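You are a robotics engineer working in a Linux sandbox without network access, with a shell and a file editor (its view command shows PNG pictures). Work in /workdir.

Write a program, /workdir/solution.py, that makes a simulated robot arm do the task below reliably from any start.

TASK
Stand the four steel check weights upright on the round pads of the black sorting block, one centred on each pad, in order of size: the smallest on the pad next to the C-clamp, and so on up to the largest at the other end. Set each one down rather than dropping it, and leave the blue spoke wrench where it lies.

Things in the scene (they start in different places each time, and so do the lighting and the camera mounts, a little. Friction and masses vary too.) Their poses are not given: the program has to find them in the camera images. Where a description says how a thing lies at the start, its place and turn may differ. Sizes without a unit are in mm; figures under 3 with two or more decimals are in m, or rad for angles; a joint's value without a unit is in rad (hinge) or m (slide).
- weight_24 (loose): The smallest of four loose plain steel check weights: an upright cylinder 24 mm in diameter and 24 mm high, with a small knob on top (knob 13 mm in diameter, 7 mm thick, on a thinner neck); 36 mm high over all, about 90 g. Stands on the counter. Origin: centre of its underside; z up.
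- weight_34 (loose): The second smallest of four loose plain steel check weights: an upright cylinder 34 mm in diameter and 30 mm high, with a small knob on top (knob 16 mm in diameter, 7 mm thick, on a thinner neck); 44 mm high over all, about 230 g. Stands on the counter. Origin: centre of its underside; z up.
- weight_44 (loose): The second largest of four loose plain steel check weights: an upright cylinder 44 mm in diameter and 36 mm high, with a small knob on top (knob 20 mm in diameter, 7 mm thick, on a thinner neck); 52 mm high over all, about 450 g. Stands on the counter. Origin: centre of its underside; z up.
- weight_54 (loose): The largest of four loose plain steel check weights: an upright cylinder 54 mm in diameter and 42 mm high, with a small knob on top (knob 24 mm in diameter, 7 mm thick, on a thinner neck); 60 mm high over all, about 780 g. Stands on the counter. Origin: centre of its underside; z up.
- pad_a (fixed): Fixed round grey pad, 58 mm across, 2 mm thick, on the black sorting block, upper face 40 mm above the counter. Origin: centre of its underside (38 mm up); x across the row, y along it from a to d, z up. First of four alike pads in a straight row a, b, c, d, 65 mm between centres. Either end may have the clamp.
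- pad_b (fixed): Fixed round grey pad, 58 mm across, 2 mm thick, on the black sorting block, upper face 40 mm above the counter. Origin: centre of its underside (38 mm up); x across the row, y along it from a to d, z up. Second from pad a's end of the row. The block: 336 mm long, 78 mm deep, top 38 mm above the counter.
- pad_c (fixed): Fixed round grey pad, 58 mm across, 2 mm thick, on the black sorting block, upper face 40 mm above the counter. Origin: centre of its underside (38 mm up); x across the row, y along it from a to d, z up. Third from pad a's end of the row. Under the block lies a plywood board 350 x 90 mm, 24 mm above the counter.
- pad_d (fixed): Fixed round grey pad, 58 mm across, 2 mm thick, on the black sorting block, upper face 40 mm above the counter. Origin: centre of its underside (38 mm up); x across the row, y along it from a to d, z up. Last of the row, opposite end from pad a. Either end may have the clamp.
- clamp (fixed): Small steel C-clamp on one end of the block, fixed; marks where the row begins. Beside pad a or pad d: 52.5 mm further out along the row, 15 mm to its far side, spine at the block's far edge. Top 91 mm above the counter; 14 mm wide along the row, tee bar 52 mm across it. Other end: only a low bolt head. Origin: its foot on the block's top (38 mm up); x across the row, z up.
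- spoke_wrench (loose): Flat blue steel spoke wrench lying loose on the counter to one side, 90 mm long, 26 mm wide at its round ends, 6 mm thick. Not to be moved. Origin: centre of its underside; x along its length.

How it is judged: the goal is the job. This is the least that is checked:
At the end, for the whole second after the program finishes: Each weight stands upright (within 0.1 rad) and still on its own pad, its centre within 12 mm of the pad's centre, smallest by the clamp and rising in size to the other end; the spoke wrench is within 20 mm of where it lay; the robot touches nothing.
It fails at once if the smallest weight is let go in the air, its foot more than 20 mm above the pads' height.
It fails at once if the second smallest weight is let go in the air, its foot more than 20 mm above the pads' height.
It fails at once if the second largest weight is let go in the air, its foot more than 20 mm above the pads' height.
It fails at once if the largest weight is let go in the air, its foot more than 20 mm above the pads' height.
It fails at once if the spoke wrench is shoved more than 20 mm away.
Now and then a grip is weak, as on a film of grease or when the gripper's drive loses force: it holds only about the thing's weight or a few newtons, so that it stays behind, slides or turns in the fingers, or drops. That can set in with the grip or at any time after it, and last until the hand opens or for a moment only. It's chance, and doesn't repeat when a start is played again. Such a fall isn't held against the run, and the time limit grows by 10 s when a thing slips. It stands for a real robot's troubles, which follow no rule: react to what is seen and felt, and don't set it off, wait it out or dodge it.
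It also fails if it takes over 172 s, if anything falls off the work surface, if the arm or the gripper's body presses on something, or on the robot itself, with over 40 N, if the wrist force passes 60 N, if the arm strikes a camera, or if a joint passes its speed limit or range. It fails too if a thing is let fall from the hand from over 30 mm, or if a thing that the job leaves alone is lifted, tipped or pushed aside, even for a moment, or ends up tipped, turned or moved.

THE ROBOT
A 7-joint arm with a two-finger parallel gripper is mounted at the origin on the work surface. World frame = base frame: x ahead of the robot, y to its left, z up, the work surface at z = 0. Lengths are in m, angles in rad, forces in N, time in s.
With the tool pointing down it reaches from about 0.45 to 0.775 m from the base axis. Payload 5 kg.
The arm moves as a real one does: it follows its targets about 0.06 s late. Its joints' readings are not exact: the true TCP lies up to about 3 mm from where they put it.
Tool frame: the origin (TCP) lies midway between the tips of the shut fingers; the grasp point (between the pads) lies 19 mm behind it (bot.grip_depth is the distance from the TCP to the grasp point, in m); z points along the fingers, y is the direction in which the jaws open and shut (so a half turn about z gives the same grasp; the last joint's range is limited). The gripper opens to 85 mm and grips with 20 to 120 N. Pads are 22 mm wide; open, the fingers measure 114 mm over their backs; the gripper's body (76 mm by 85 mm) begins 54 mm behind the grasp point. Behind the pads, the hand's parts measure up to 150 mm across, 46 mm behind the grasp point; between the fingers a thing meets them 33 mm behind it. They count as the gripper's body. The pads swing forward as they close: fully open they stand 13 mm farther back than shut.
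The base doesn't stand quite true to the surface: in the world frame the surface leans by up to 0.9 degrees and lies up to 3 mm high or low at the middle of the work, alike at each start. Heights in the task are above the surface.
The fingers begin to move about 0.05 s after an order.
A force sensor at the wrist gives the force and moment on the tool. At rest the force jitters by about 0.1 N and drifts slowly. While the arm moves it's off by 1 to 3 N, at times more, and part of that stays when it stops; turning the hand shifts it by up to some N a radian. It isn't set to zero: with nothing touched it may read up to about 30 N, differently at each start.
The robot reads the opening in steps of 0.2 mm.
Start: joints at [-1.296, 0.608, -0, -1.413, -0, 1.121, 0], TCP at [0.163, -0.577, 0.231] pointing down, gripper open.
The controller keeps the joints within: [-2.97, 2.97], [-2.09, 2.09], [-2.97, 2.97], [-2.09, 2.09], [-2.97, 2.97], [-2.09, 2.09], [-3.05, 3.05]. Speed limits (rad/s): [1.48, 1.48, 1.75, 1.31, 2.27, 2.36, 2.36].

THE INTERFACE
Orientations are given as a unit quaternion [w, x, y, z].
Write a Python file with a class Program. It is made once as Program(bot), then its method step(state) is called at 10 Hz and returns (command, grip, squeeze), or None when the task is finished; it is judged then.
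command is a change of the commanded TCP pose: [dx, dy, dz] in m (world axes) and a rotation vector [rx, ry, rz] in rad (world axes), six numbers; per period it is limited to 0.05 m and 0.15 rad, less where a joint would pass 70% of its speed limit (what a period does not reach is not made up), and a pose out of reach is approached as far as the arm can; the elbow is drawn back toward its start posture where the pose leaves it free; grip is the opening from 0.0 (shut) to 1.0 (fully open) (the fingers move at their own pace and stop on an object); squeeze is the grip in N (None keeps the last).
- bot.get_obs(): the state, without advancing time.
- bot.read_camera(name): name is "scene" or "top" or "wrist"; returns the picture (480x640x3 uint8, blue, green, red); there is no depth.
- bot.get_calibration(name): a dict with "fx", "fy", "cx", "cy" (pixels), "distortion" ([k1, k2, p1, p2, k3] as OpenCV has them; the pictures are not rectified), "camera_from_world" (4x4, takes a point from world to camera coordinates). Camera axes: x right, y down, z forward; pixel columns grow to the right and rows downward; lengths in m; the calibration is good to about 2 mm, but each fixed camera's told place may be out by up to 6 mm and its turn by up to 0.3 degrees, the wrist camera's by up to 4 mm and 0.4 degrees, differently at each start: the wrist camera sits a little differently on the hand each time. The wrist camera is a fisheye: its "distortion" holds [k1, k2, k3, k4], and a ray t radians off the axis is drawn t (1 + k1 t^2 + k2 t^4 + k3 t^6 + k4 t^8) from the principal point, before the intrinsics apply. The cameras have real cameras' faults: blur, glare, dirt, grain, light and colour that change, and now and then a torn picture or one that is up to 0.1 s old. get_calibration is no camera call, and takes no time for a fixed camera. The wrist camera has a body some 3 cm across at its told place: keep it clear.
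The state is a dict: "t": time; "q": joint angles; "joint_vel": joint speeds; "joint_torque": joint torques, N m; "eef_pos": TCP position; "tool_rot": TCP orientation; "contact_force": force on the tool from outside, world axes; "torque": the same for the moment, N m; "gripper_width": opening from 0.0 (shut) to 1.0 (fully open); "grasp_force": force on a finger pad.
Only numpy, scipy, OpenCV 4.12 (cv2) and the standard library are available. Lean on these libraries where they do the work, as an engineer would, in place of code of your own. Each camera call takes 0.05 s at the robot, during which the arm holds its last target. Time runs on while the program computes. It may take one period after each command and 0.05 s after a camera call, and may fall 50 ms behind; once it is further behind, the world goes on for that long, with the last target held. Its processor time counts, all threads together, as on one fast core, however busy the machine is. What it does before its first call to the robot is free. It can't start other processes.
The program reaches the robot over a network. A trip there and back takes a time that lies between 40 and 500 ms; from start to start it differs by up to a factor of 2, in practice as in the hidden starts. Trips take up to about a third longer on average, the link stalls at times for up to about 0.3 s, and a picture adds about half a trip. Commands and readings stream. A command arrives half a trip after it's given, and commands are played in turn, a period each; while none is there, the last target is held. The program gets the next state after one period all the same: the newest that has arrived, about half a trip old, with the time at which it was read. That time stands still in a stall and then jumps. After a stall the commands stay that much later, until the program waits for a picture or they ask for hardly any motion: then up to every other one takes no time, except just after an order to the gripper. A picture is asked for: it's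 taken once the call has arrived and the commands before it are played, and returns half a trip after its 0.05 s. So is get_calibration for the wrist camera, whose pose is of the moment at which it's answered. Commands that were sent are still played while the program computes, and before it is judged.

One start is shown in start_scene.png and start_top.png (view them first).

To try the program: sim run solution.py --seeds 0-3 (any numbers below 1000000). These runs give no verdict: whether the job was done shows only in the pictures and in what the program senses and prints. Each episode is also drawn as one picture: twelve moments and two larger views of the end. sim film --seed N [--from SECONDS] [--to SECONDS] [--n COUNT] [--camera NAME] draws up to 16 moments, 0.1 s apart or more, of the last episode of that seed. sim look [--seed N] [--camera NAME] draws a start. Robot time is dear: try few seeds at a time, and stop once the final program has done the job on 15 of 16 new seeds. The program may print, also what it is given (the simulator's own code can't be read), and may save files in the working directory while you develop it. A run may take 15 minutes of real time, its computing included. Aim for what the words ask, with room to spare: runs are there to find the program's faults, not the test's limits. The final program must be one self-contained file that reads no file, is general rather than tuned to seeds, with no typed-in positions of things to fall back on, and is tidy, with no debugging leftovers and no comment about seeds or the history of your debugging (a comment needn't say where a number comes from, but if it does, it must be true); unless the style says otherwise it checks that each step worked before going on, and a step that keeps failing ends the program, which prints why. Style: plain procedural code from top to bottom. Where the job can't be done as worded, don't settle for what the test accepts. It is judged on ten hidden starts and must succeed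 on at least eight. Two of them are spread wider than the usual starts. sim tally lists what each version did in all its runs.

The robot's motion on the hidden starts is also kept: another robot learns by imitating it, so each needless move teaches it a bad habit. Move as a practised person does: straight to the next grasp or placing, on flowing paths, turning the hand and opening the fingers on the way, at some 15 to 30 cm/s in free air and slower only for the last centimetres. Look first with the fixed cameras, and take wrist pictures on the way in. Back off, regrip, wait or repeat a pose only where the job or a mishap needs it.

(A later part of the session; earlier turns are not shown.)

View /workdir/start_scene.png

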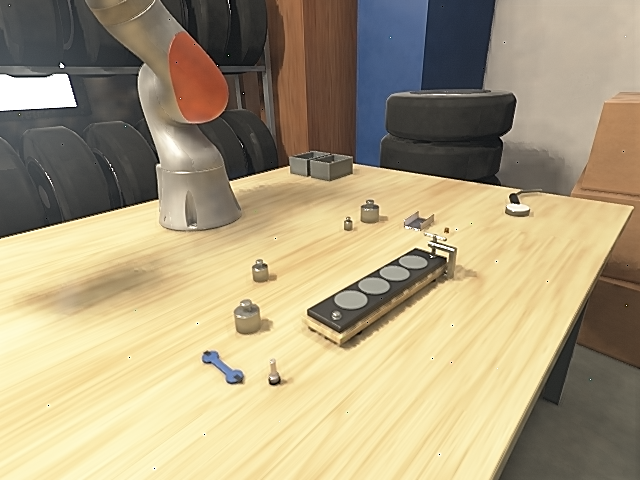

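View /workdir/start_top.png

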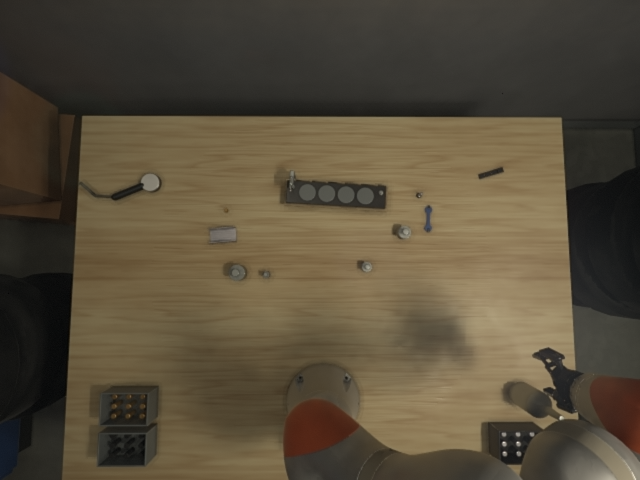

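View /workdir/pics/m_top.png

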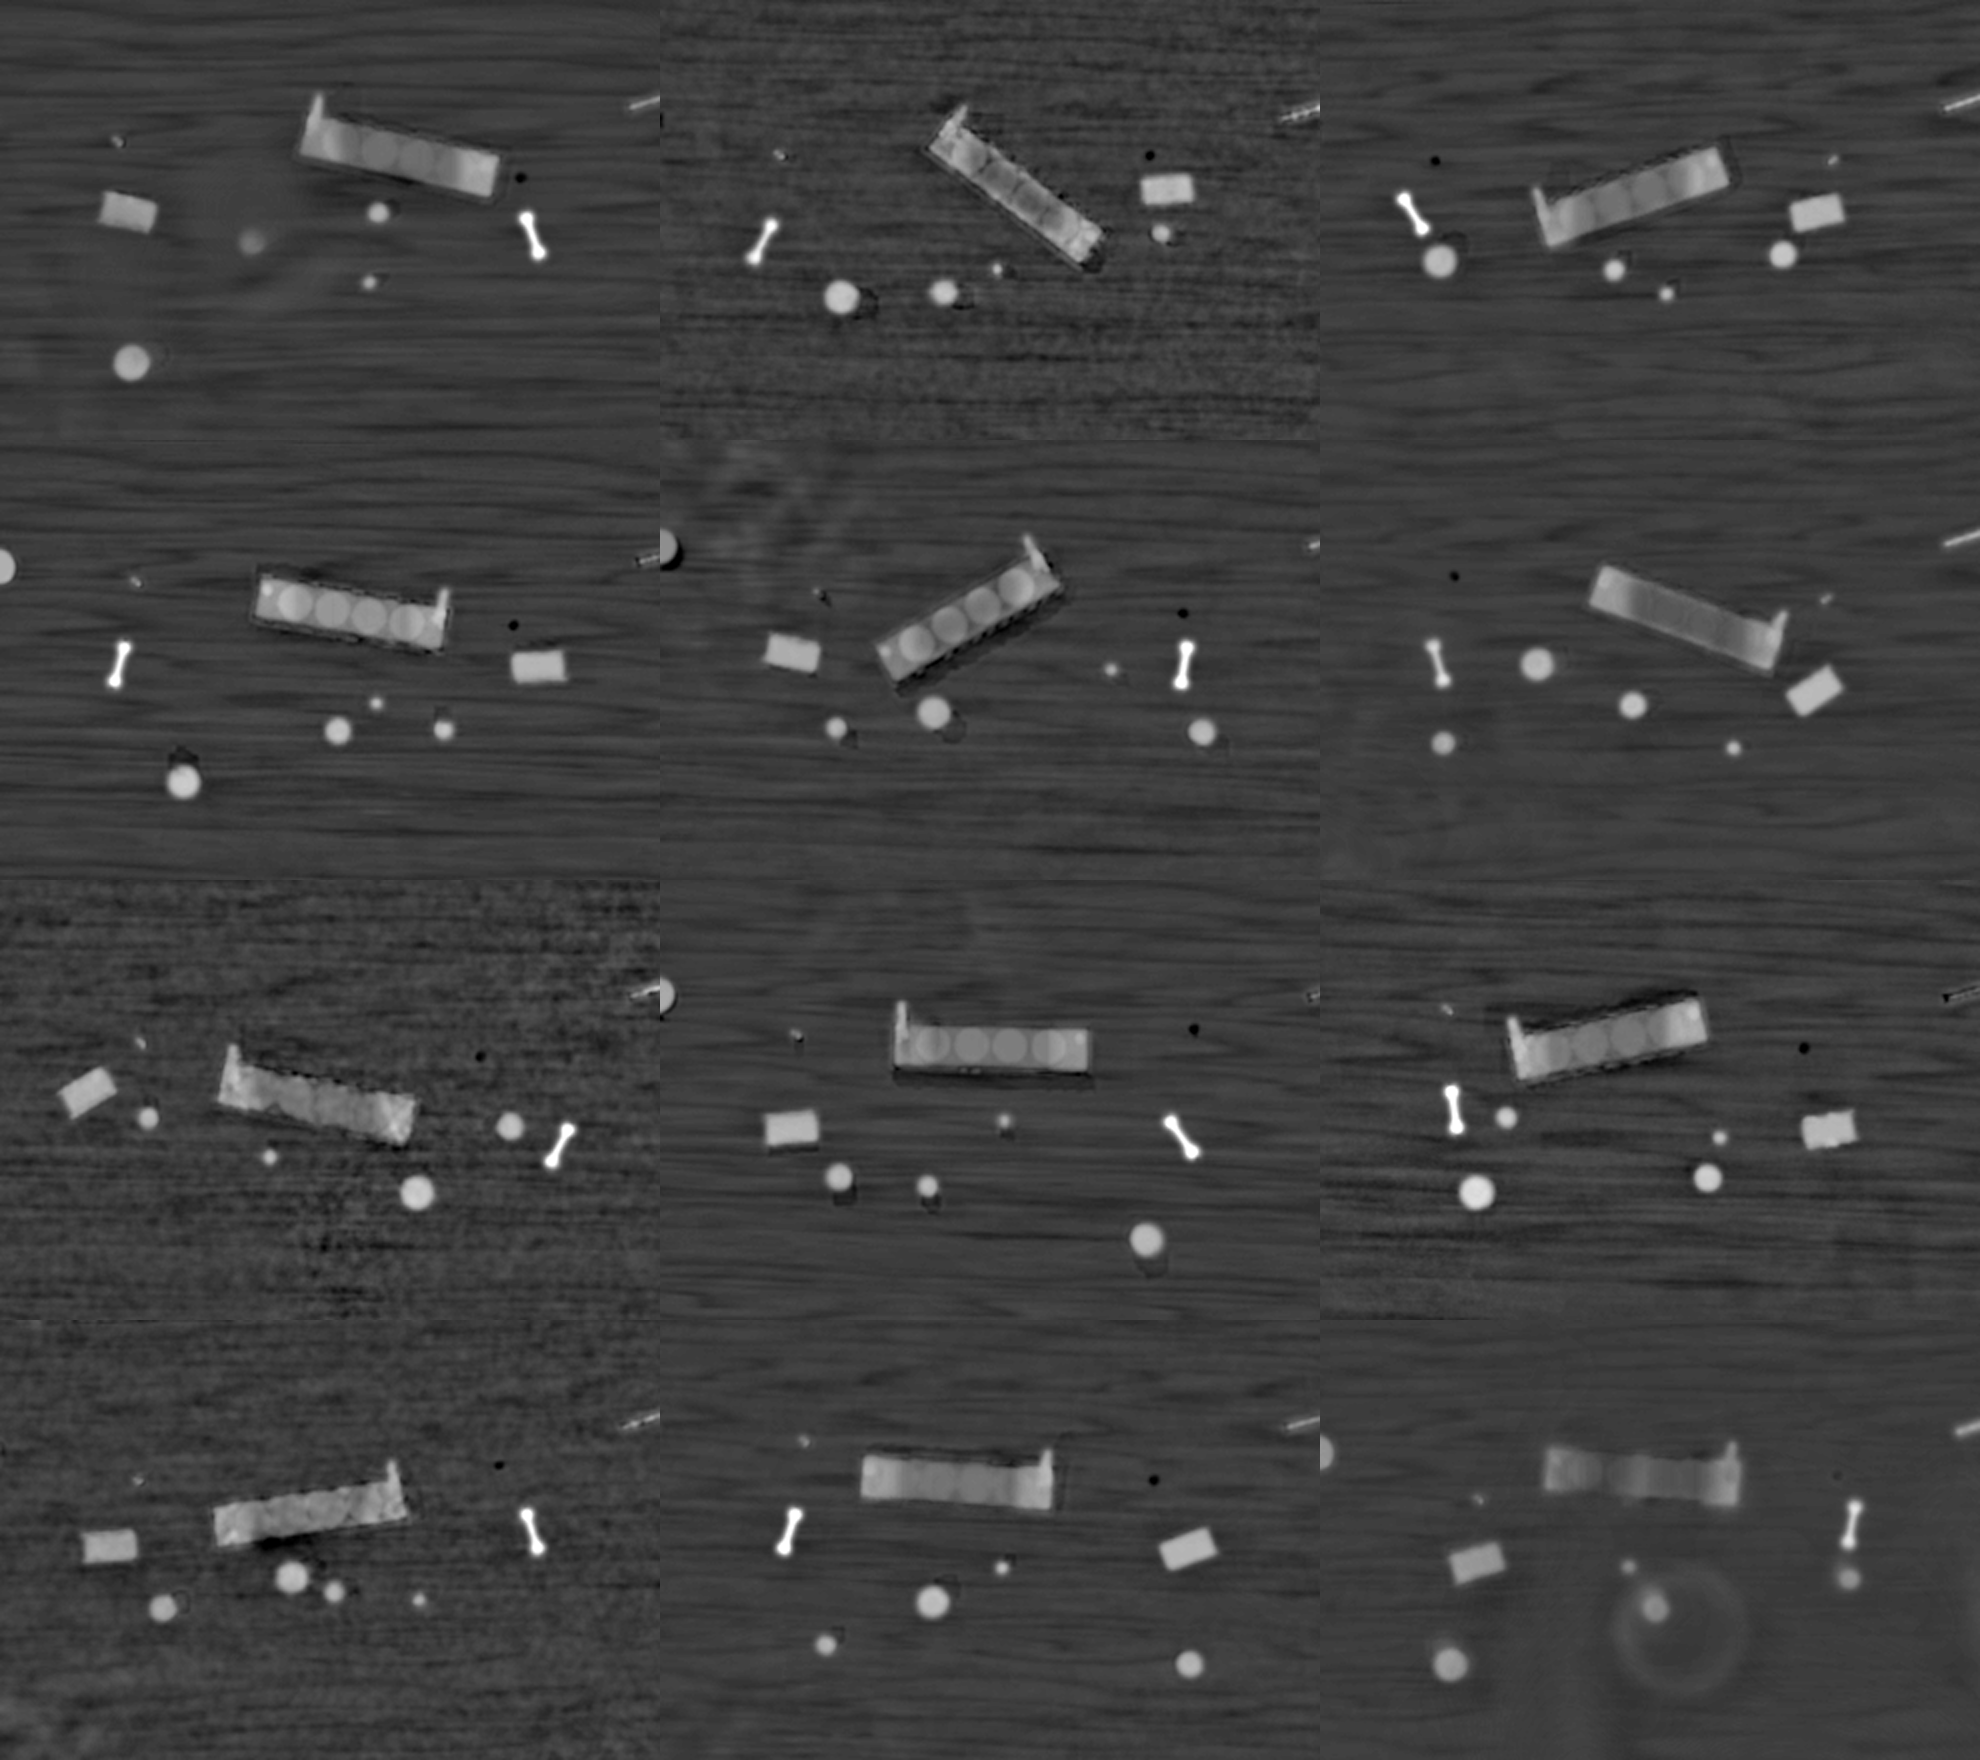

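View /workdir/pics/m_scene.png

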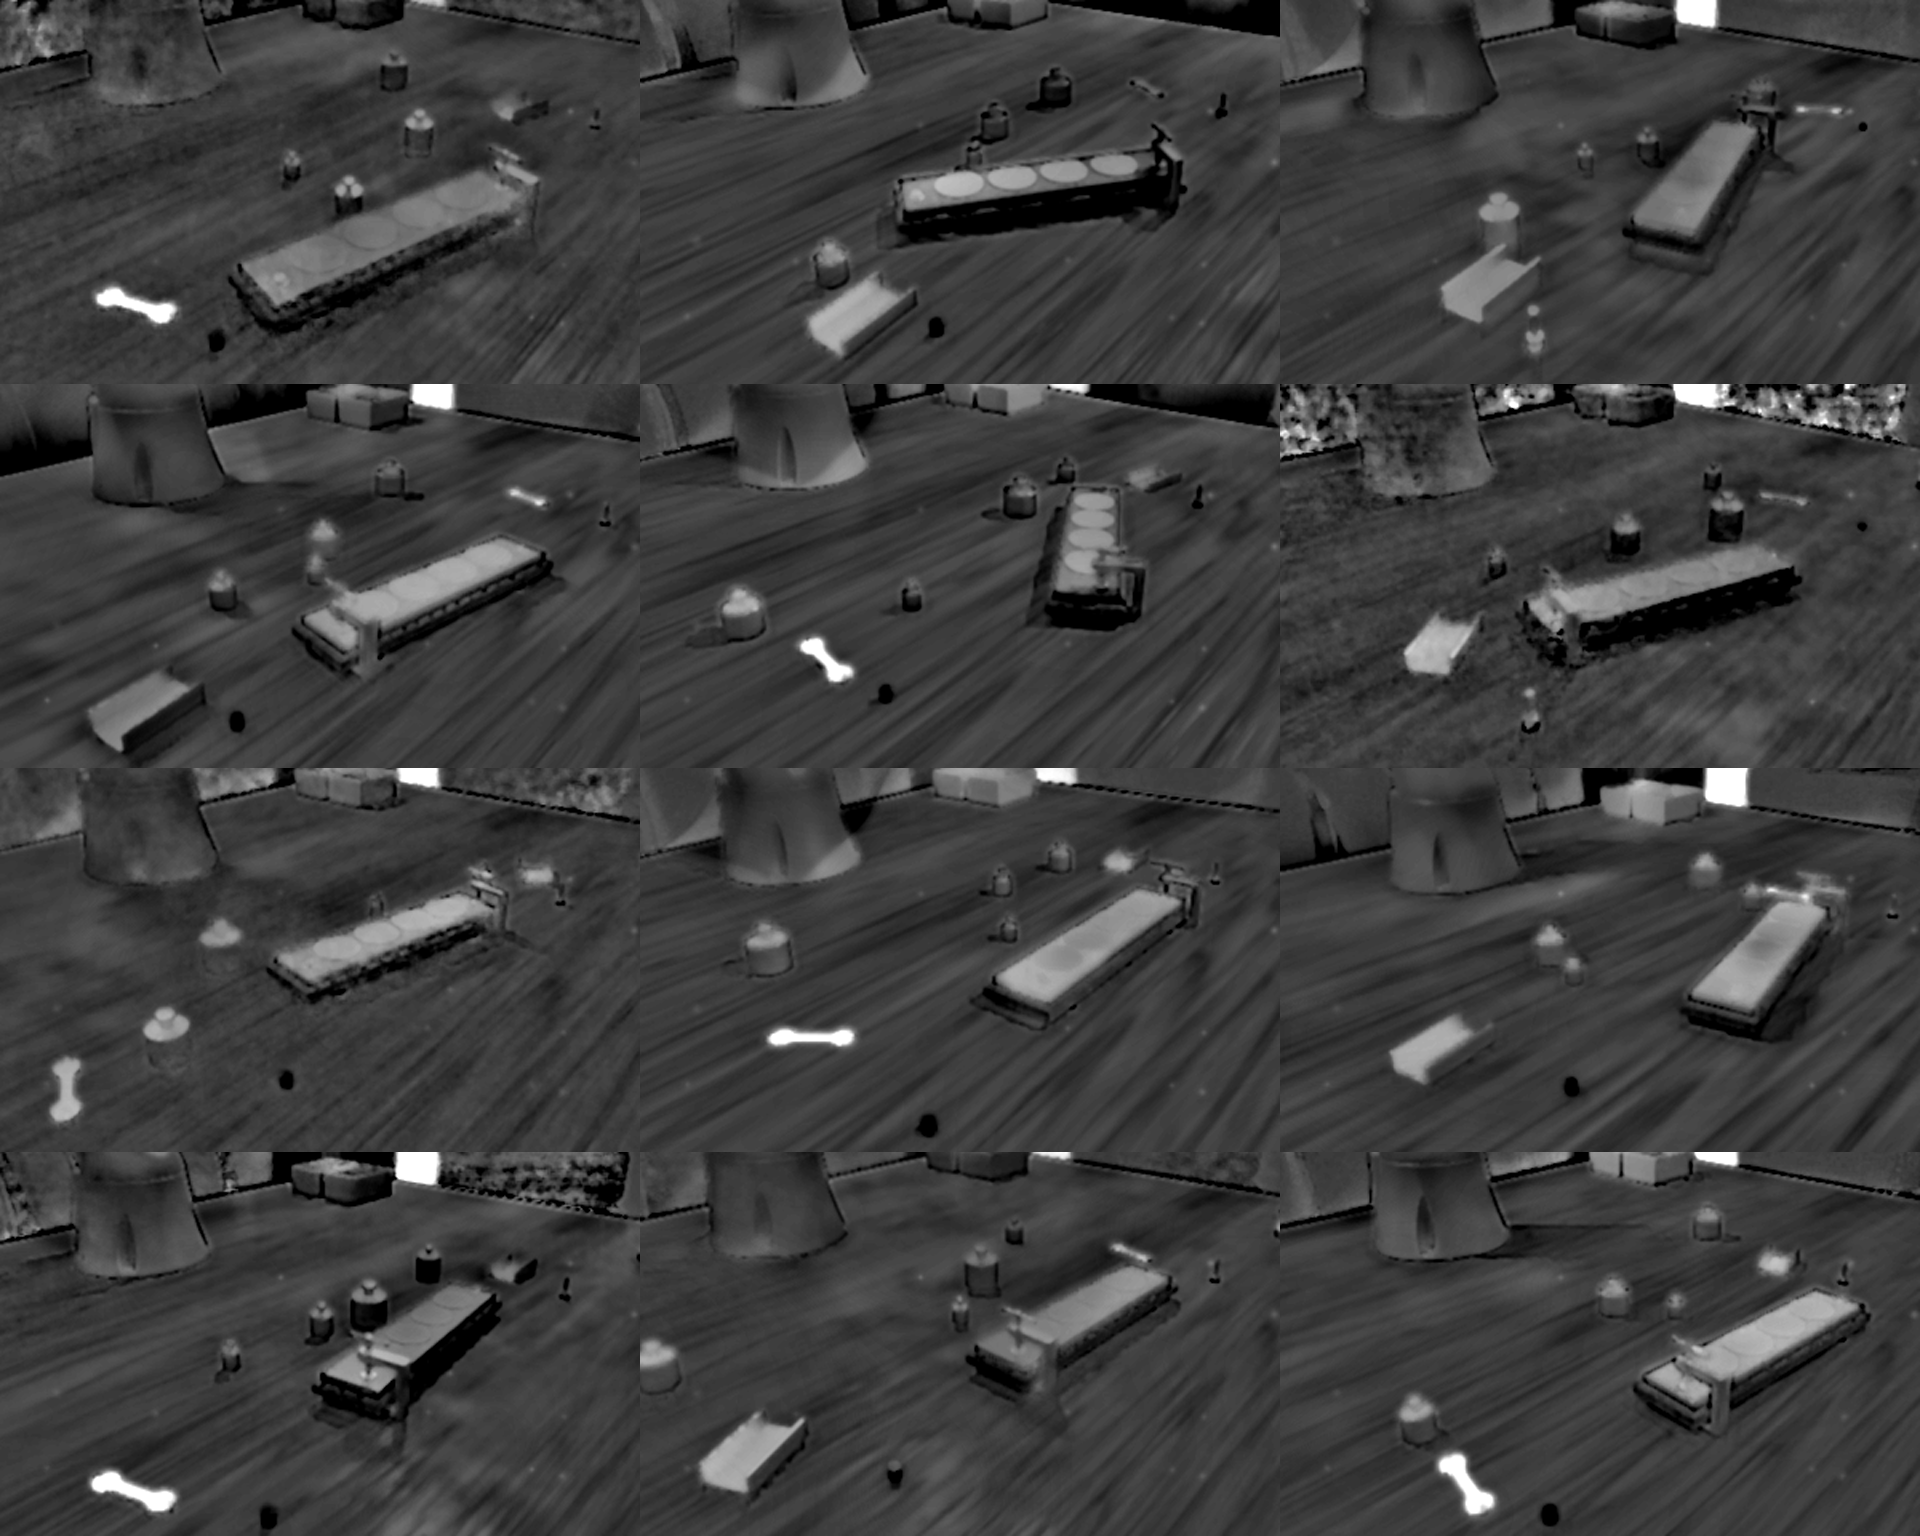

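```bash
cd /workdir; cat > vis.py <<'E'
import cv2, numpy as np
from scipy import ndimage, optimize
from scipy.spatial.transform import Rotation
cv2.setNumThreads(1)
DIAM=np.array([.024,.034,.044,.054]); BODY=np.array([.024,.030,.036,.042]); TALL=np.array([.036,.044,.052,.060]); KNOB=np.array([.013,.016,.020,.024])
PAD_TOP=.04; PAD_R=.029; PAD_AT=np.array([-1.5,-.5,.5,1.5])*.065
def counter_z(x,y): return 0*x+0*y
def project(view,pts):
    T=view['camera_from_world']; p=pts@T[:3,:3].T+T[:3,3]
    k=view['distortion']; rho=np.hypot(p[...,0],p[...,1])+1e-9
    t=np.arctan2(rho,p[...,2]) if len(k)==4 else rho/p[...,2]
    kk=k if len(k)==4 else [k[0],k[1],k[4],0]
    t2=t*t; s=t*(1+t2*(kk[0]+t2*(kk[1]+t2*(kk[2]+t2*kk[3]))))/rho
    return np.stack([view['fx']*s*p[...,0]+view['cx'],view['fy']*s*p[...,1]+view['cy']],-1).astype(np.float32)
def sample(img,view,pts):
    uv=project(view,pts); sh=uv.shape[:-1]
    o=cv2.remap(img,uv.reshape(-1,sh[-1],2),None,cv2.INTER_LINEAR,borderMode=cv2.BORDER_REPLICATE)
    return o.reshape(sh+img.shape[2:])
def lift(xy,h):
    xy=np.asarray(xy,float)
    return np.concatenate([xy,(counter_z(xy[...,0],xy[...,1])+h)[...,None]],-1)
def grid(xs,ys): return np.stack(np.meshgrid(xs,ys,indexing='ij'),-1)
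def rot2(a): return np.array([[np.cos(a),-np.sin(a)],[np.sin(a),np.cos(a)]])
def features(img):
    f=np.log(cv2.GaussianBlur(img.astype(np.float32),(0,0),0.7)+4)
    c=f[...,0]-0.5*(f[...,1]+f[...,2])
    u=np.clip(c*150+160,0,255).astype(np.uint8)
    return f.mean(2), c-(cv2.medianBlur(u,61).astype(np.float32)-159.5)/150
def block_pattern(xy):
    d=np.hypot(xy[...,0,None],xy[...,1,None]-PAD_AT).min(-1)
    return np.clip((PAD_R-d)/.004+.5,0,1).astype(np.float32)
def find_block(view,lum,chroma):
    step=.005
    g=grid(np.arange(.3,.98,step),np.arange(-.6,.6,step))
    flat=sample(cv2.GaussianBlur(lum,(0,0),.8),view,lift(g,PAD_TOP))
    tg=grid(*[np.arange(-36,37)*step]*2)
    best=(-1,)
    for a in np.radians(np.arange(-90,90,5)):
        loc=tg@rot2(a); inside=(abs(loc[...,0])<.039)&(abs(loc[...,1])<.168)
        t=block_pattern(loc); t=(t-t[inside].mean())*inside
        r=cv2.matchTemplate(flat,t.astype(np.float32),cv2.TM_CCORR)
        i,j=np.unravel_index(r.argmax(),r.shape)
        if r[i,j]>best[0]: best=(r[i,j],*g[i+36,j+36],a)
    loc=grid(np.arange(-.035,.0351,.0025),np.arange(-.14,.1401,.0025)); t=block_pattern(loc).ravel()
    def cost(p): return -np.corrcoef(sample(lum,view,lift(loc@rot2(p[2]).T+p[:2],PAD_TOP)).ravel(),t)[0,1]
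    p0=np.array(best[1:])
    r=optimize.minimize(cost,p0,method='Nelder-Mead',options=dict(initial_simplex=p0+np.vstack([np.zeros(3),np.diag([.003,.003,.03])]),xatol=2e-4,fatol=1e-4))
    p=r.x
    ends=[]
    for s in (-1,1):
        loc=grid(np.linspace(.044,.058,6),s*.15+np.linspace(-.004,.004,5))
        ends.append(sample(chroma,view,lift(loc@rot2(p[2]).T+p[:2],.07)).mean())
    return p,-r.fun,ends
def find_discs(view,chroma):
    step=.002
    g=grid(np.arange(.15,.88,step),np.arange(-.62,.62,step))
    flat=sample(chroma,view,lift(g,.028))
    ds=np.arange(.012,.066,.002)
    sm=cv2.GaussianBlur(flat,(0,0),3)-cv2.GaussianBlur(flat,(0,0),12)
    sm=np.maximum(sm,cv2.GaussianBlur(flat,(0,0),7)-cv2.GaussianBlur(flat,(0,0),16))
    pk=(sm==cv2.dilate(sm,np.ones((11,11),np.uint8)))&(sm>.025)
    r=np.hypot(g[...,0],g[...,1]); pk&=(r>.38)&(r<.82); pk[:30]=pk[-30:]=pk[:,:30]=pk[:,-30:]=0
    out=[]
    for i,j in np.argwhere(pk):
        patch=flat[i-29:i+30,j-29:j+30]; best=(-1,)
        for d in ds:
            n=int((d/2+.011)/step); rr=np.linalg.norm(grid(*[np.arange(-n,n+1)*step]*2),axis=-1)
            t=(1/(1+np.exp((rr-d/2)/.002))).astype(np.float32)
            m=cv2.matchTemplate(patch[29-n-6:30+n+6,29-n-6:30+n+6] if n+6<=29 else patch,t,cv2.TM_CCOEFF_NORMED)
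            a,b=np.unravel_index(m.argmax(),m.shape);h=m.shape[0]//2
            if m[a,b]>best[0]: best=(m[a,b],d,g[i+a-h,j+b-h],sm[i,j])
        out.append(best)
    return out
E
cat > t1.py <<'E'
import pickle,glob,time
from vis import *
np.set_printoptions(precision=3,suppress=True)
fs=sorted(glob.glob('data/p0*'),key=lambda f:int(f.split('_')[1]))
for f in fs:
    d=pickle.load(open(f,'rb'));v=d['top_cal'];t=time.time()
    l,c=features(d['top'][0]);p,s,e=find_block(v,l,c);t1=time.time();o=find_discs(v,c)
    print(f,p,round(s,2),np.array(e),round(t1-t,2),round(time.time()-t1,2))
    for b in sorted(o,key=lambda b:-b[0])[:7]: print('    %.2f %.0f'%(b[0],b[1]*1e3),b[2],'%.2f r=%.2f'%(b[3],np.hypot(*b[2])))
E
python3 t1.py
```

```text
data/p0_0_900.pkl [ 0.672 -0.14  -0.234] 0.97 [-0.027  0.228] 0.2 0.6
    0.98 58 [0.33  0.306] 0.16 r=0.45
    0.97 20 [ 0.458 -0.09 ] 0.16 r=0.47
    0.96 34 [ 0.574 -0.106] 0.22 r=0.58
    0.95 42 [0.528 0.108] 0.09 r=0.54
    0.87 16 [0.702 0.336] 0.07 r=0.78
    0.86 24 [ 0.562 -0.356] 0.41 r=0.67
    0.86 24 [ 0.508 -0.374] 0.39 r=0.63
data/p0_1_1324.pkl [ 0.62  -0.064 -0.635] 0.95 [0.    0.178] 0.17 0.76
    0.99 56 [0.432 0.228] 0.20 r=0.49
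    0.99 56 [0.432 0.228] 0.20 r=0.49
    0.97 42 [0.442 0.054] 0.24 r=0.45
    0.97 30 [ 0.55 -0.32] 0.21 r=0.64
    0.95 18 [ 0.484 -0.034] 0.17 r=0.49
    0.92 18 [0.676 0.344] 0.09 r=0.76
    0.85 24 [0.55  0.354] 0.32 r=0.65
data/p0_2_1323.pkl [0.6   0.02  0.309] 0.97 [0.003 0.209] 0.15 0.57
    0.99 54 [0.498 0.35 ] 0.18 r=0.61
    0.99 54 [0.498 0.35 ] 0.18 r=0.61
    0.99 46 [ 0.496 -0.236] 0.24 r=0.55
    0.99 34 [0.476 0.052] 0.25 r=0.48
    0.98 22 [ 0.434 -0.036] 0.20 r=0.44
    0.94 16 [ 0.658 -0.328] 0.10 r=0.74
    0.83 20 [0.606 0.412] 0.41 r=0.73
data/p0_3_1328.pkl [ 0.647 -0.039 -0.171] 0.9 [ 0.26  -0.015] 0.15 0.52
    0.99 54 [0.354 0.242] 0.22 r=0.43
    0.99 44 [ 0.446 -0.02 ] 0.23 r=0.45
    0.98 32 [ 0.448 -0.198] 0.24 r=0.49
    0.98 20 [ 0.492 -0.084] 0.19 r=0.50
    0.93 18 [0.702 0.338] 0.10 r=0.78
    0.86 24 [0.528 0.366] 0.39 r=0.64
    0.86 24 [0.582 0.354] 0.38 r=0.68
data/p0_4_1327.pkl [0.619 0.045 0.55 ] 0.95 [ 0.223 -0.018] 0.17 0.61
    0.99 54 [0.452 0.098] 0.18 r=0.46
    0.99 44 [ 0.43  -0.362] 0.21 r=0.56
    0.98 20 [ 0.532 -0.206] 0.16 r=0.57
    0.98 34 [0.422 0.264] 0.22 r=0.50
    0.87 24 [ 0.514 -0.326] 0.43 r=0.61
    0.87 24 [ 0.572 -0.334] 0.43 r=0.66
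    0.76 58 [0.552 0.36 ] 0.15 r=0.66
data/p0_5_2409.pkl [ 0.622 -0.082 -0.365] 0.98 [0.245 0.002] 0.17 0.56
    0.99 22 [ 0.4  -0.16] 0.20 r=0.43
    0.99 38 [0.416 0.328] 0.21 r=0.53
    0.99 54 [0.548 0.17 ] 0.18 r=0.57
    0.99 44 [0.476 0.01 ] 0.23 r=0.48
    0.93 20 [ 0.654 -0.326] 0.09 r=0.73
    0.87 24 [0.524 0.33 ] 0.26 r=0.62
    0.85 24 [0.58  0.344] 0.23 r=0.67
data/p0_6_2478.pkl [ 0.562 -0.002 -0.18 ] 0.97 [-0.003  0.261] 0.18 0.82
    0.99 56 [ 0.41  -0.176] 0.21 r=0.45
    0.99 56 [ 0.41  -0.176] 0.20 r=0.45
    0.98 44 [ 0.526 -0.334] 0.23 r=0.62
    0.98 34 [0.532 0.282] 0.23 r=0.60
    0.97 24 [0.468 0.074] 0.21 r=0.47
    0.92 18 [0.66 0.3 ] 0.11 r=0.72
    0.85 24 [ 0.52 -0.43] 0.42 r=0.67
data/p0_7_2481.pkl [0.65  0.003 0.001] 0.92 [-0.013  0.26 ] 0.12 0.41
    0.99 54 [ 0.332 -0.266] 0.19 r=0.43
    0.98 44 [0.422 0.252] 0.23 r=0.49
    0.98 34 [0.412 0.102] 0.24 r=0.42
    0.96 20 [ 0.524 -0.024] 0.16 r=0.52
    0.85 18 [0.666 0.338] 0.08 r=0.75
    0.84 24 [ 0.482 -0.338] 0.45 r=0.59
    0.84 20 [ 0.528 -0.306] 0.43 r=0.61
data/p0_8_2484.pkl [0.66  0.041 0.242] 0.95 [-0.045  0.3  ] 0.13 0.64
    0.99 46 [ 0.43  -0.132] 0.25 r=0.45
    0.99 56 [0.398 0.258] 0.24 r=0.47
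    0.99 56 [0.398 0.258] 0.24 r=0.47
    0.99 34 [0.524 0.212] 0.27 r=0.57
    0.98 22 [ 0.5  -0.15] 0.20 r=0.52
    0.92 20 [0.708 0.32 ] 0.10 r=0.78
    0.88 24 [0.564 0.306] 0.49 r=0.64
data/p0_9_3487.pkl [0.619 0.018 0.123] 0.98 [ 0.244 -0.007] 0.12 0.55
    0.98 44 [0.462 0.27 ] 0.19 r=0.54
    0.98 54 [0.508 0.048] 0.20 r=0.51
    0.97 34 [ 0.482 -0.022] 0.23 r=0.48
    0.97 20 [ 0.464 -0.168] 0.17 r=0.49
    0.94 16 [0.684 0.312] 0.08 r=0.75
    0.88 20 [ 0.606 -0.36 ] 0.41 r=0.70
    0.88 24 [ 0.55  -0.374] 0.40 r=0.67
data/p0_10_3490.pkl [ 0.635  0.034 -0.047] 0.98 [0.248 0.019] 0.12 0.37
    0.99 44 [ 0.334 -0.374] 0.20 r=0.50
    0.99 54 [0.43 0.07] 0.20 r=0.44
    0.98 32 [0.352 0.25 ] 0.21 r=0.43
    0.97 22 [ 0.492 -0.048] 0.20 r=0.49
    0.94 20 [0.704 0.3  ] 0.09 r=0.77
    0.86 24 [0.574 0.312] 0.43 r=0.65
    0.86 24 [0.518 0.326] 0.44 r=0.61
data/p0_11_3493.pkl [ 0.671  0.011 -0.086] 0.87 [0.173 0.008] 0.17 0.54
    0.98 56 [0.35 0.34] 0.14 r=0.49
    0.97 36 [ 0.492 -0.344] 0.14 r=0.60
    0.96 24 [0.514 0.034] 0.11 r=0.52
    0.94 22 [0.636 0.296] 0.07 r=0.70
    0.93 48 [ 0.446 -0.008] 0.11 r=0.45
    0.85 24 [ 0.614 -0.358] 0.25 r=0.71
    0.85 24 [ 0.556 -0.346] 0.25 r=0.65
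```

```bash
cd /workdir; cat > mot.py <<'E'
def tool_rot(yaw): return Rotation.from_euler('z',yaw)*Rotation.from_euler('x',np.pi)
class S: pass
def tick(a,pos=None,rot=None):
    pos=a.pos if pos is None else pos; rot=a.rot if rot is None else rot
    cmd=np.r_[pos-a.pos,(rot*a.rot.inv()).as_rotvec()]
    a.pos,a.rot=np.array(pos),rot
    a.st=yield cmd,a.grip,a.sq
    a.log.append((a.pos.copy(),a.grip,a.st))
def line(a,p,yaw,v=.18):
    p0=a.pos.copy(); r0=a.rot; w=(tool_rot(yaw)*r0.inv()).as_rotvec()
    n=int(max(np.linalg.norm(p-p0)/v*15,np.linalg.norm(w)*15,4))
    c0=np.array([np.hypot(*p0[:2]),np.arctan2(p0[1],p0[0]),p0[2]]);c1=np.array([np.hypot(*p[:2]),np.arctan2(p[1],p[0]),p[2]])
    for i in range(1,n+1):
        s=i/n;s=s*s*(3-2*s);c=c0+s*(c1-c0)
        yield from tick(a,np.array([c[0]*np.cos(c[1]),c[0]*np.sin(c[1]),c[2]]),Rotation.from_rotvec(s*w)*r0)
def wait(a,n):
    for i in range(n): yield from tick(a)
class Program:
    def __init__(s,bot):
        a=s.a=S();a.bot=bot;a.log=[];a.pics=[];a.grip=1.;a.sq=40;s.g=None
    def step(s,st):
        a=s.a
        try:
            if s.g is None:
                a.st=st;a.pos=st['eef_pos'].copy();a.rot=Rotation.from_quat(st['tool_rot'],scalar_first=True);s.g=job(a);return next(s.g)
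            return s.g.send(st)
        except StopIteration:
            import pickle,os
            pickle.dump((a.log,a.pics),open('data/%s_%d.pkl'%(NAME,os.getpid()),'wb'))
E
cat vis.py mot.py > probe1.py; cat >> probe1.py <<'E'
NAME='p1'
def job(a):
    a.grip=0
    for x,y in [(.35,-.4),(.66,-.22),(.44,-.12),(.40,.22),(.68,.2)]:
        yaw=np.arctan2(y,x)
        yield from line(a,np.array([x,y,.12]),yaw)
        yield from line(a,np.array([x,y,.012]),yaw)
        yield from wait(a,8)
        f0=a.st['contact_force'][2]
        print('cmd',a.pos,'meas',a.st['eef_pos'])
        while a.st['contact_force'][2]-f0<3 and a.pos[2]>-.012:
            yield from tick(a,a.pos-[0,0,.0003])
        yield from wait(a,5)
        print([(round(l[0][2]*1e3,1),round(l[2]['eef_pos'][2]*1e3,2),round(l[2]['contact_force'][2]-f0,1)) for l in a.log[-12:]].__repr__().replace('np.float64',''))
        yield from line(a,np.array([x,y,.12]),yaw)
E
sim run probe1.py --seeds 7
```

```text
seed 7: stopped at 29.36 s: the force at the wrist passed 60 N (29.36 s)
  peaks (forces smoothed over 0.04 s; joint_speed as a share of its limit): {'wrist_N': 60.74, 'joint_speed': 0.48}
  printed:
    cmd [ 0.35  -0.4    0.012] meas [ 0.3500024  -0.39999626  0.01201091]
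    [((-0.9), (0.5), (0.2)), ((-1.2), (0.17), (-0.3)), ((-1.5), (-0.24), (0.0)), ((-1.8), (-0.56), (-0.2)), ((-2.1), (-0.83), (0.2)), ((-2.4), (-1.09), (-0.1)), ((-2.7), (-1.37), (10.4)), ((-2.7), (-1.44), (22.2)), ((-2.7), (-1.52), (32.1)), ((-2.7), (-1.61), (44.3)), ((-2.7), (-1.69), (56.9)), ((-2.7), (-1.69), (56.5))]
    cmd [ 0.66  -0.22   0.012] meas [ 0.65999389 -0.2200141   0.01201703]
    [((0.6), (1.59), (0.4)), ((0.3), (1.3), (0.5)), ((-0.0), (0.97), (0.7)), ((-0.3), (0.68), (0.4)), ((-0.6), (0.46), (-0.1)), ((-0.9), (0.1), (-0.0)), ((-1.2), (-0.04), (7.5)), ((-1.2), (-0.12), (15.2)), ((-1.2), (-0.17), (19.3)), ((-1.2), (-0.2), (22.9)), ((-1.2), (-0.24), (29.0)), ((-1.2), (-0.23), (28.9))]
    cmd [ 0.44  -0.12   0.012] meas [ 0.43999947 -0.11999489  0.01200948]
seed 7 drawn, picture: /workdir/pics/film_13_7.png
1 run
```

```bash
cd /workdir; cat vis.py mot.py > probe2.py; cat >> probe2.py <<'E'
NAME='p2'
def pic(a,tag):
    im=a.bot.read_camera('wrist'); st=a.bot.get_obs(); a.pics.append((tag,im,a.pos.copy(),a.rot,st,a.bot.get_calibration('wrist')))
def show(a,n,f0): print([(round(l[0][2]*1e3,1),round(l[2]['eef_pos'][2]*1e3,2),round(l[2]['contact_force'][2]-f0,1),round(l[2]['gripper_width']*85,1),round(l[2]['grasp_force'])) for l in a.log[-n:]].__repr__().replace('np.float64','').replace('(','').replace('),',''))
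def job(a):
    v=a.bot.get_calibration('top');l,c=features(a.bot.read_camera('top'))
    p,s,e=find_block(v,l,c);o=sorted([b for b in find_discs(v,c) if b[0]>.94 and b[3]>.1],key=lambda b:b[1])
    ws=[]
    for b in o:
        if all(np.linalg.norm(b[2]-w)>.02 for w in ws): ws.append(b[2])
    at=PAD_AT if e[0]>e[1] else -PAD_AT
    yaw=p[2]+np.pi/2
    for k in range(4):
        w=ws[k]; pad=p[:2]+rot2(p[2])@[0,at[k]]
        a.grip=min(1,(DIAM[k]+.034)/.085)
        yield from line(a,np.r_[w,.13],yaw,.22)
        yield from line(a,np.r_[w,TALL[k]+.03],yaw)
        yield from wait(a,1); pic(a,('pick',k,w))
        z=[.006,.008,.012,.016][k]
        yield from line(a,np.r_[w,z],yaw,.1)
        a.grip=0;a.sq=[20,20,60,60][k]
        yield from wait(a,14); f0=a.log[-13][2]['contact_force'][2]
        yield from line(a,np.r_[w,.13],yaw)
        print('pick',k);show(a,26,f0)
        yield from line(a,np.r_[pad,.13],yaw)
        yield from line(a,np.r_[pad,z+.07],yaw)
        yield from wait(a,1); pic(a,('place',k,pad))
        a.sq=20
        yield from line(a,np.r_[pad,z+.046],yaw)
        yield from wait(a,5)
        f0=a.st['contact_force'][2]
        while a.st['contact_force'][2]-f0<3 and a.pos[2]>z+.03:
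            yield from tick(a,a.pos-[0,0,.0002])
        yield from wait(a,5)
        a.grip=min(1,(DIAM[k]+.024)/.085)
        yield from wait(a,10)
        print('place',k);show(a,26,f0)
        yield from line(a,np.r_[pad,.13],yaw)
        yield from wait(a,1); pic(a,('after',k,pad))
E
sim run probe2.py --seeds 7
```

```text
seed 7: ran (73.01 s, 0.12 s of it while the program computed)
  peaks (forces smoothed over 0.04 s; joint_speed as a share of its limit): {'wrist_N': 28.94, 'joint_speed': 0.55}
  printed:
    pick 0
    [8.1 37.25 0.6 58.0, 0 6.0 26.69 0.8 58.0, 0 6.0 18.58 -0.5 58.0, 0 6.0 10.52 0.0 58.0, 0 6.0 6.85 0.1 58.0, 0 6.0 5.95 -0.2 54.5, 0 6.0 5.99 0.3 40.0, 0 6.0 6.01 1.0 26.1, 0 6.0 6.11 4.7 22.8, 22 6.0 6.11 4.5 22.8, 22 6.0 6.1 4.6 22.8, 22 6.0 6.09 4.5 22.8, 22 6.0 6.1 4.2 22.8, 22 6.0 6.08 4.2 22.8, 22 6.0 6.09 4.1 22.8, 22 6.0 6.1 3.8 22.8, 22 9.5 6.09 3.6 22.8, 22 18.9 6.09 3.5 22.8, 22 32.8 6.09 3.4 22.8, 22 49.6 7.53 -2.0 22.8, 21 68.0 13.63 -2.1 22.8, 21 86.4 19.64 -3.9 22.8, 21 103.2 41.8 -1.0 22.8, 21 117.1 58.01 -0.7 22.8, 21 126.5 73.33 -1.3 22.8, 21 130.0 94.11 -0.8 22.8, 21)]
    place 0
    [47.6 48.3 -0.3 22.8, 21 47.4 48.1 -0.3 22.8, 21 47.2 47.87 -0.2 22.8, 21 47.0 47.69 -0.2 22.8, 21 46.8 47.47 -0.0 22.8, 21 46.6 47.27 -0.1 22.8, 21 46.4 47.07 -0.3 22.8, 21 46.2 46.93 -0.2 22.8, 21 46.0 46.67 -0.0 22.8, 21 45.8 46.49 -0.1 22.8, 21 45.6 46.36 3.5 22.8, 22 45.6 46.28 8.6 22.8, 22 45.6 46.22 12.5 22.8, 22 45.6 46.16 17.1 22.8, 23 45.6 46.14 18.2 22.8, 23 45.6 46.15 17.8 22.8, 23 45.6 46.14 17.9 22.8, 23 45.6 46.14 17.7 22.8, 23 45.6 46.15 17.7 22.8, 23 45.6 45.87 0.2 28.8, 0 45.6 45.63 0.7 41.0, 0 45.6 45.61 0.7 48.0, 0 45.6 45.61 0.7 48.0, 0 45.6 45.61 0.6 48.0, 0 45.6 45.61 0.8 48.0, 0 45.6 45.61 0.7 48.0, 0)]
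    pick 1
    [10.3 37.84 -0.4 68.0, 0 8.0 31.64 -0.8 68.0, 0 8.0 20.33 -0.5 68.0, 0 8.0 12.49 0.0 68.0, 0 8.0 10.15 -1.6 68.0, 0 8.0 7.94 -0.9 61.1, 0 8.0 7.97 -0.9 55.1, 0 8.0 8.01 -1.0 36.3, 0 8.0 8.09 6.9 33.0, 21 8.0 8.1 6.8 33.0, 21 8.0 8.1 6.9 33.0, 21 8.0 8.09 7.0 33.0, 21 8.0 8.1 6.9 33.0, 21 8.0 8.09 7.0 33.0, 21 8.0 8.1 6.9 33.0, 21 8.0 8.1 6.8 33.0, 21 11.4 8.09 6.8 33.0, 21 20.7 8.1 6.9 33.0, 21 34.4 8.09 7.0 33.0, 21 50.9 9.52 -2.6 33.0, 21 69.0 15.53 -3.6 33.0, 21 87.1 27.94 -3.2 33.0, 21 103.6 43.23 -3.2 33.0, 21 117.3 60.65 -2.2 33.0, 21 126.6 69.69 -3.3 33.0, 21 130.0 96.05 -3.7 33.0, 21)]
    place 1
    [49.8 50.4 0.0 33.0, 21 49.6 50.17 0.1 33.0, 21 49.4 49.98 0.0 33.0, 21 49.2 49.79 0.2 33.0, 21 49.0 49.58 -0.0 33.0, 21 48.8 49.36 -0.1 33.0, 21 48.6 49.19 0.1 33.0, 21 48.4 48.96 0.1 33.0, 21 48.2 48.83 0.1 33.0, 21 48.0 48.71 2.7 33.0, 21 47.8 48.63 9.0 33.0, 21 47.8 48.58 13.3 33.0, 22 47.8 48.53 18.3 33.0, 22 47.8 48.44 23.8 33.0, 23 47.8 48.45 24.2 33.0, 23 47.8 48.45 24.4 33.0, 23 47.8 48.45 24.1 33.0, 23 47.8 48.46 24.2 33.0, 23 47.8 48.45 24.2 33.0, 23 47.8 48.17 1.8 37.8, 0 47.8 47.84 2.1 52.3, 0 47.8 47.82 2.3 58.0, 0 47.8 47.8 2.3 58.0, 0 47.8 47.81 2.1 58.0, 0 47.8 47.8 2.2 58.0, 0 47.8 47.81 2.2 58.0, 0)]
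    pick 2
    [19.3 50.94 1.9 78.1, 0 14.0 39.71 0.6 78.1, 0 12.0 31.48 0.7 78.1, 0 12.0 22.84 0.8 78.1, 0 12.0 16.35 0.0 78.1, 0 12.0 12.65 0.7 78.1, 0 12.0 11.95 0.8 69.0, 0 12.0 11.99 1.0 58.2, 0 12.0 12.16 30.0 42.1, 57 12.0 12.3 17.6 42.1, 58 12.0 12.3 17.4 42.1, 58 12.0 12.3 17.4 42.1, 58 12.0 12.3 17.3 42.1, 58 12.0 12.29 17.4 42.1, 58 12.0 12.29 17.3 42.1, 58 12.0 12.3 17.2 42.1, 58 12.0 12.3 17.3 42.1, 58 16.0 12.3 17.1 42.1, 58 26.9 12.3 17.3 42.1, 58 42.6 12.3 17.3 42.1, 58 61.2 13.81 -3.5 42.0, 61 80.8 20.78 -4.4 42.0, 61 99.4 35.16 -3.3 42.0, 61 115.1 50.95 -3.6 42.0, 61 126.0 66.81 -3.6 42.0, 61 130.0 90.81 -3.5 42.0, 61)]
    place 2
    [54.6 55.12 -0.2 42.0, 61 54.4 54.88 -0.2 42.0, 61 54.2 54.7 -0.1 42.0, 61 54.0 54.5 -0.1 42.0, 61 53.8 54.28 -0.2 42.0, 61 53.6 54.1 0.1 42.0, 61 53.4 53.93 0.0 42.0, 61 53.2 53.73 0.1 42.0, 61 53.0 53.6 0.3 42.0, 61 52.8 53.31 0.3 42.0, 61 52.6 53.14 3.4 42.0, 62 52.6 53.08 8.3 42.0, 62 52.6 53.02 12.7 42.0, 63 52.6 52.96 17.8 42.0, 63 52.6 52.98 17.8 42.0, 63 52.6 52.98 17.6 42.0, 63 52.6 52.97 17.8 42.0, 63 52.6 52.97 17.7 42.0, 63 52.6 52.97 17.8 42.0, 63 52.6 52.71 4.1 49.1, 0 52.6 52.62 4.1 65.9, 0 52.6 52.61 4.2 68.0, 0 52.6 52.61 4.3 68.0, 0 52.6 52.61 4.2 68.0, 0 52.6 52.6 4.1 68.0, 0 52.6 52.61 4.2 68.0, 0)]
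    pick 3
    [22.4 48.43 0.8 85.0, 0 17.7 41.89 0.7 85.0, 0 16.0 32.05 0.4 85.0, 0 16.0 23.38 -1.2 85.0, 0 16.0 19.48 0.0 85.0, 0 16.0 16.45 0.4 85.0, 0 16.0 15.96 0.4 80.5, 0 16.0 16.0 0.7 61.2, 0 16.0 16.12 51.5 52.3, 54 16.0 16.36 27.7 52.1, 57 16.0 16.36 28.0 52.1, 57 16.0 16.36 28.1 52.1, 57 16.0 16.36 27.7 52.1, 57 16.0 16.36 27.9 52.1, 57 16.0 16.36 27.9 52.1, 57 16.0 16.36 27.9 52.1, 57 16.0 16.36 27.9 52.1, 57 19.9 16.36 28.0 52.1, 57 30.4 16.36 27.9 52.1, 57 45.6 16.36 28.1 52.1, 57 63.5 18.06 -8.0 52.0, 64 82.5 18.06 -8.0 52.0, 64 100.4 37.11 -7.8 52.0, 64 115.6 45.73 -6.8 52.0, 64 126.1 48.49 -14.6 52.0, 64 130.0 71.95 -7.7 52.0, 64)]
    place 3
    [59.2 59.56 0.2 52.0, 64 59.0 59.34 0.3 52.0, 64 58.8 59.23 0.3 52.0, 64 58.6 58.98 0.2 52.0, 64 58.4 58.92 -0.2 52.0, 64 58.2 58.65 0.2 52.0, 64 58.0 58.4 -0.1 52.0, 64 57.8 58.17 -0.1 52.0, 64 57.6 57.97 0.1 52.0, 64 57.4 57.78 2.3 52.0, 65 57.2 57.74 6.1 52.0, 65 57.2 57.67 12.2 52.0, 66 57.2 57.65 15.4 52.0, 66 57.2 57.58 22.0 52.0, 67 57.2 57.58 22.4 52.0, 67 57.2 57.59 22.3 52.0, 67 57.2 57.57 22.4 52.0, 67 57.2 57.58 22.3 52.0, 67 57.2 57.57 22.4 52.0, 67 57.2 57.53 2.3 53.4, 13 57.2 57.23 7.3 71.9, 0 57.2 57.21 7.4 77.9, 0 57.2 57.22 7.4 78.1, 0 57.2 57.21 7.6 78.1, 0 57.2 57.21 7.4 78.1, 0 57.2 57.22 7.4 78.1, 0)]
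seed 7 drawn, picture: /workdir/pics/film_14_7.png
1 run
```

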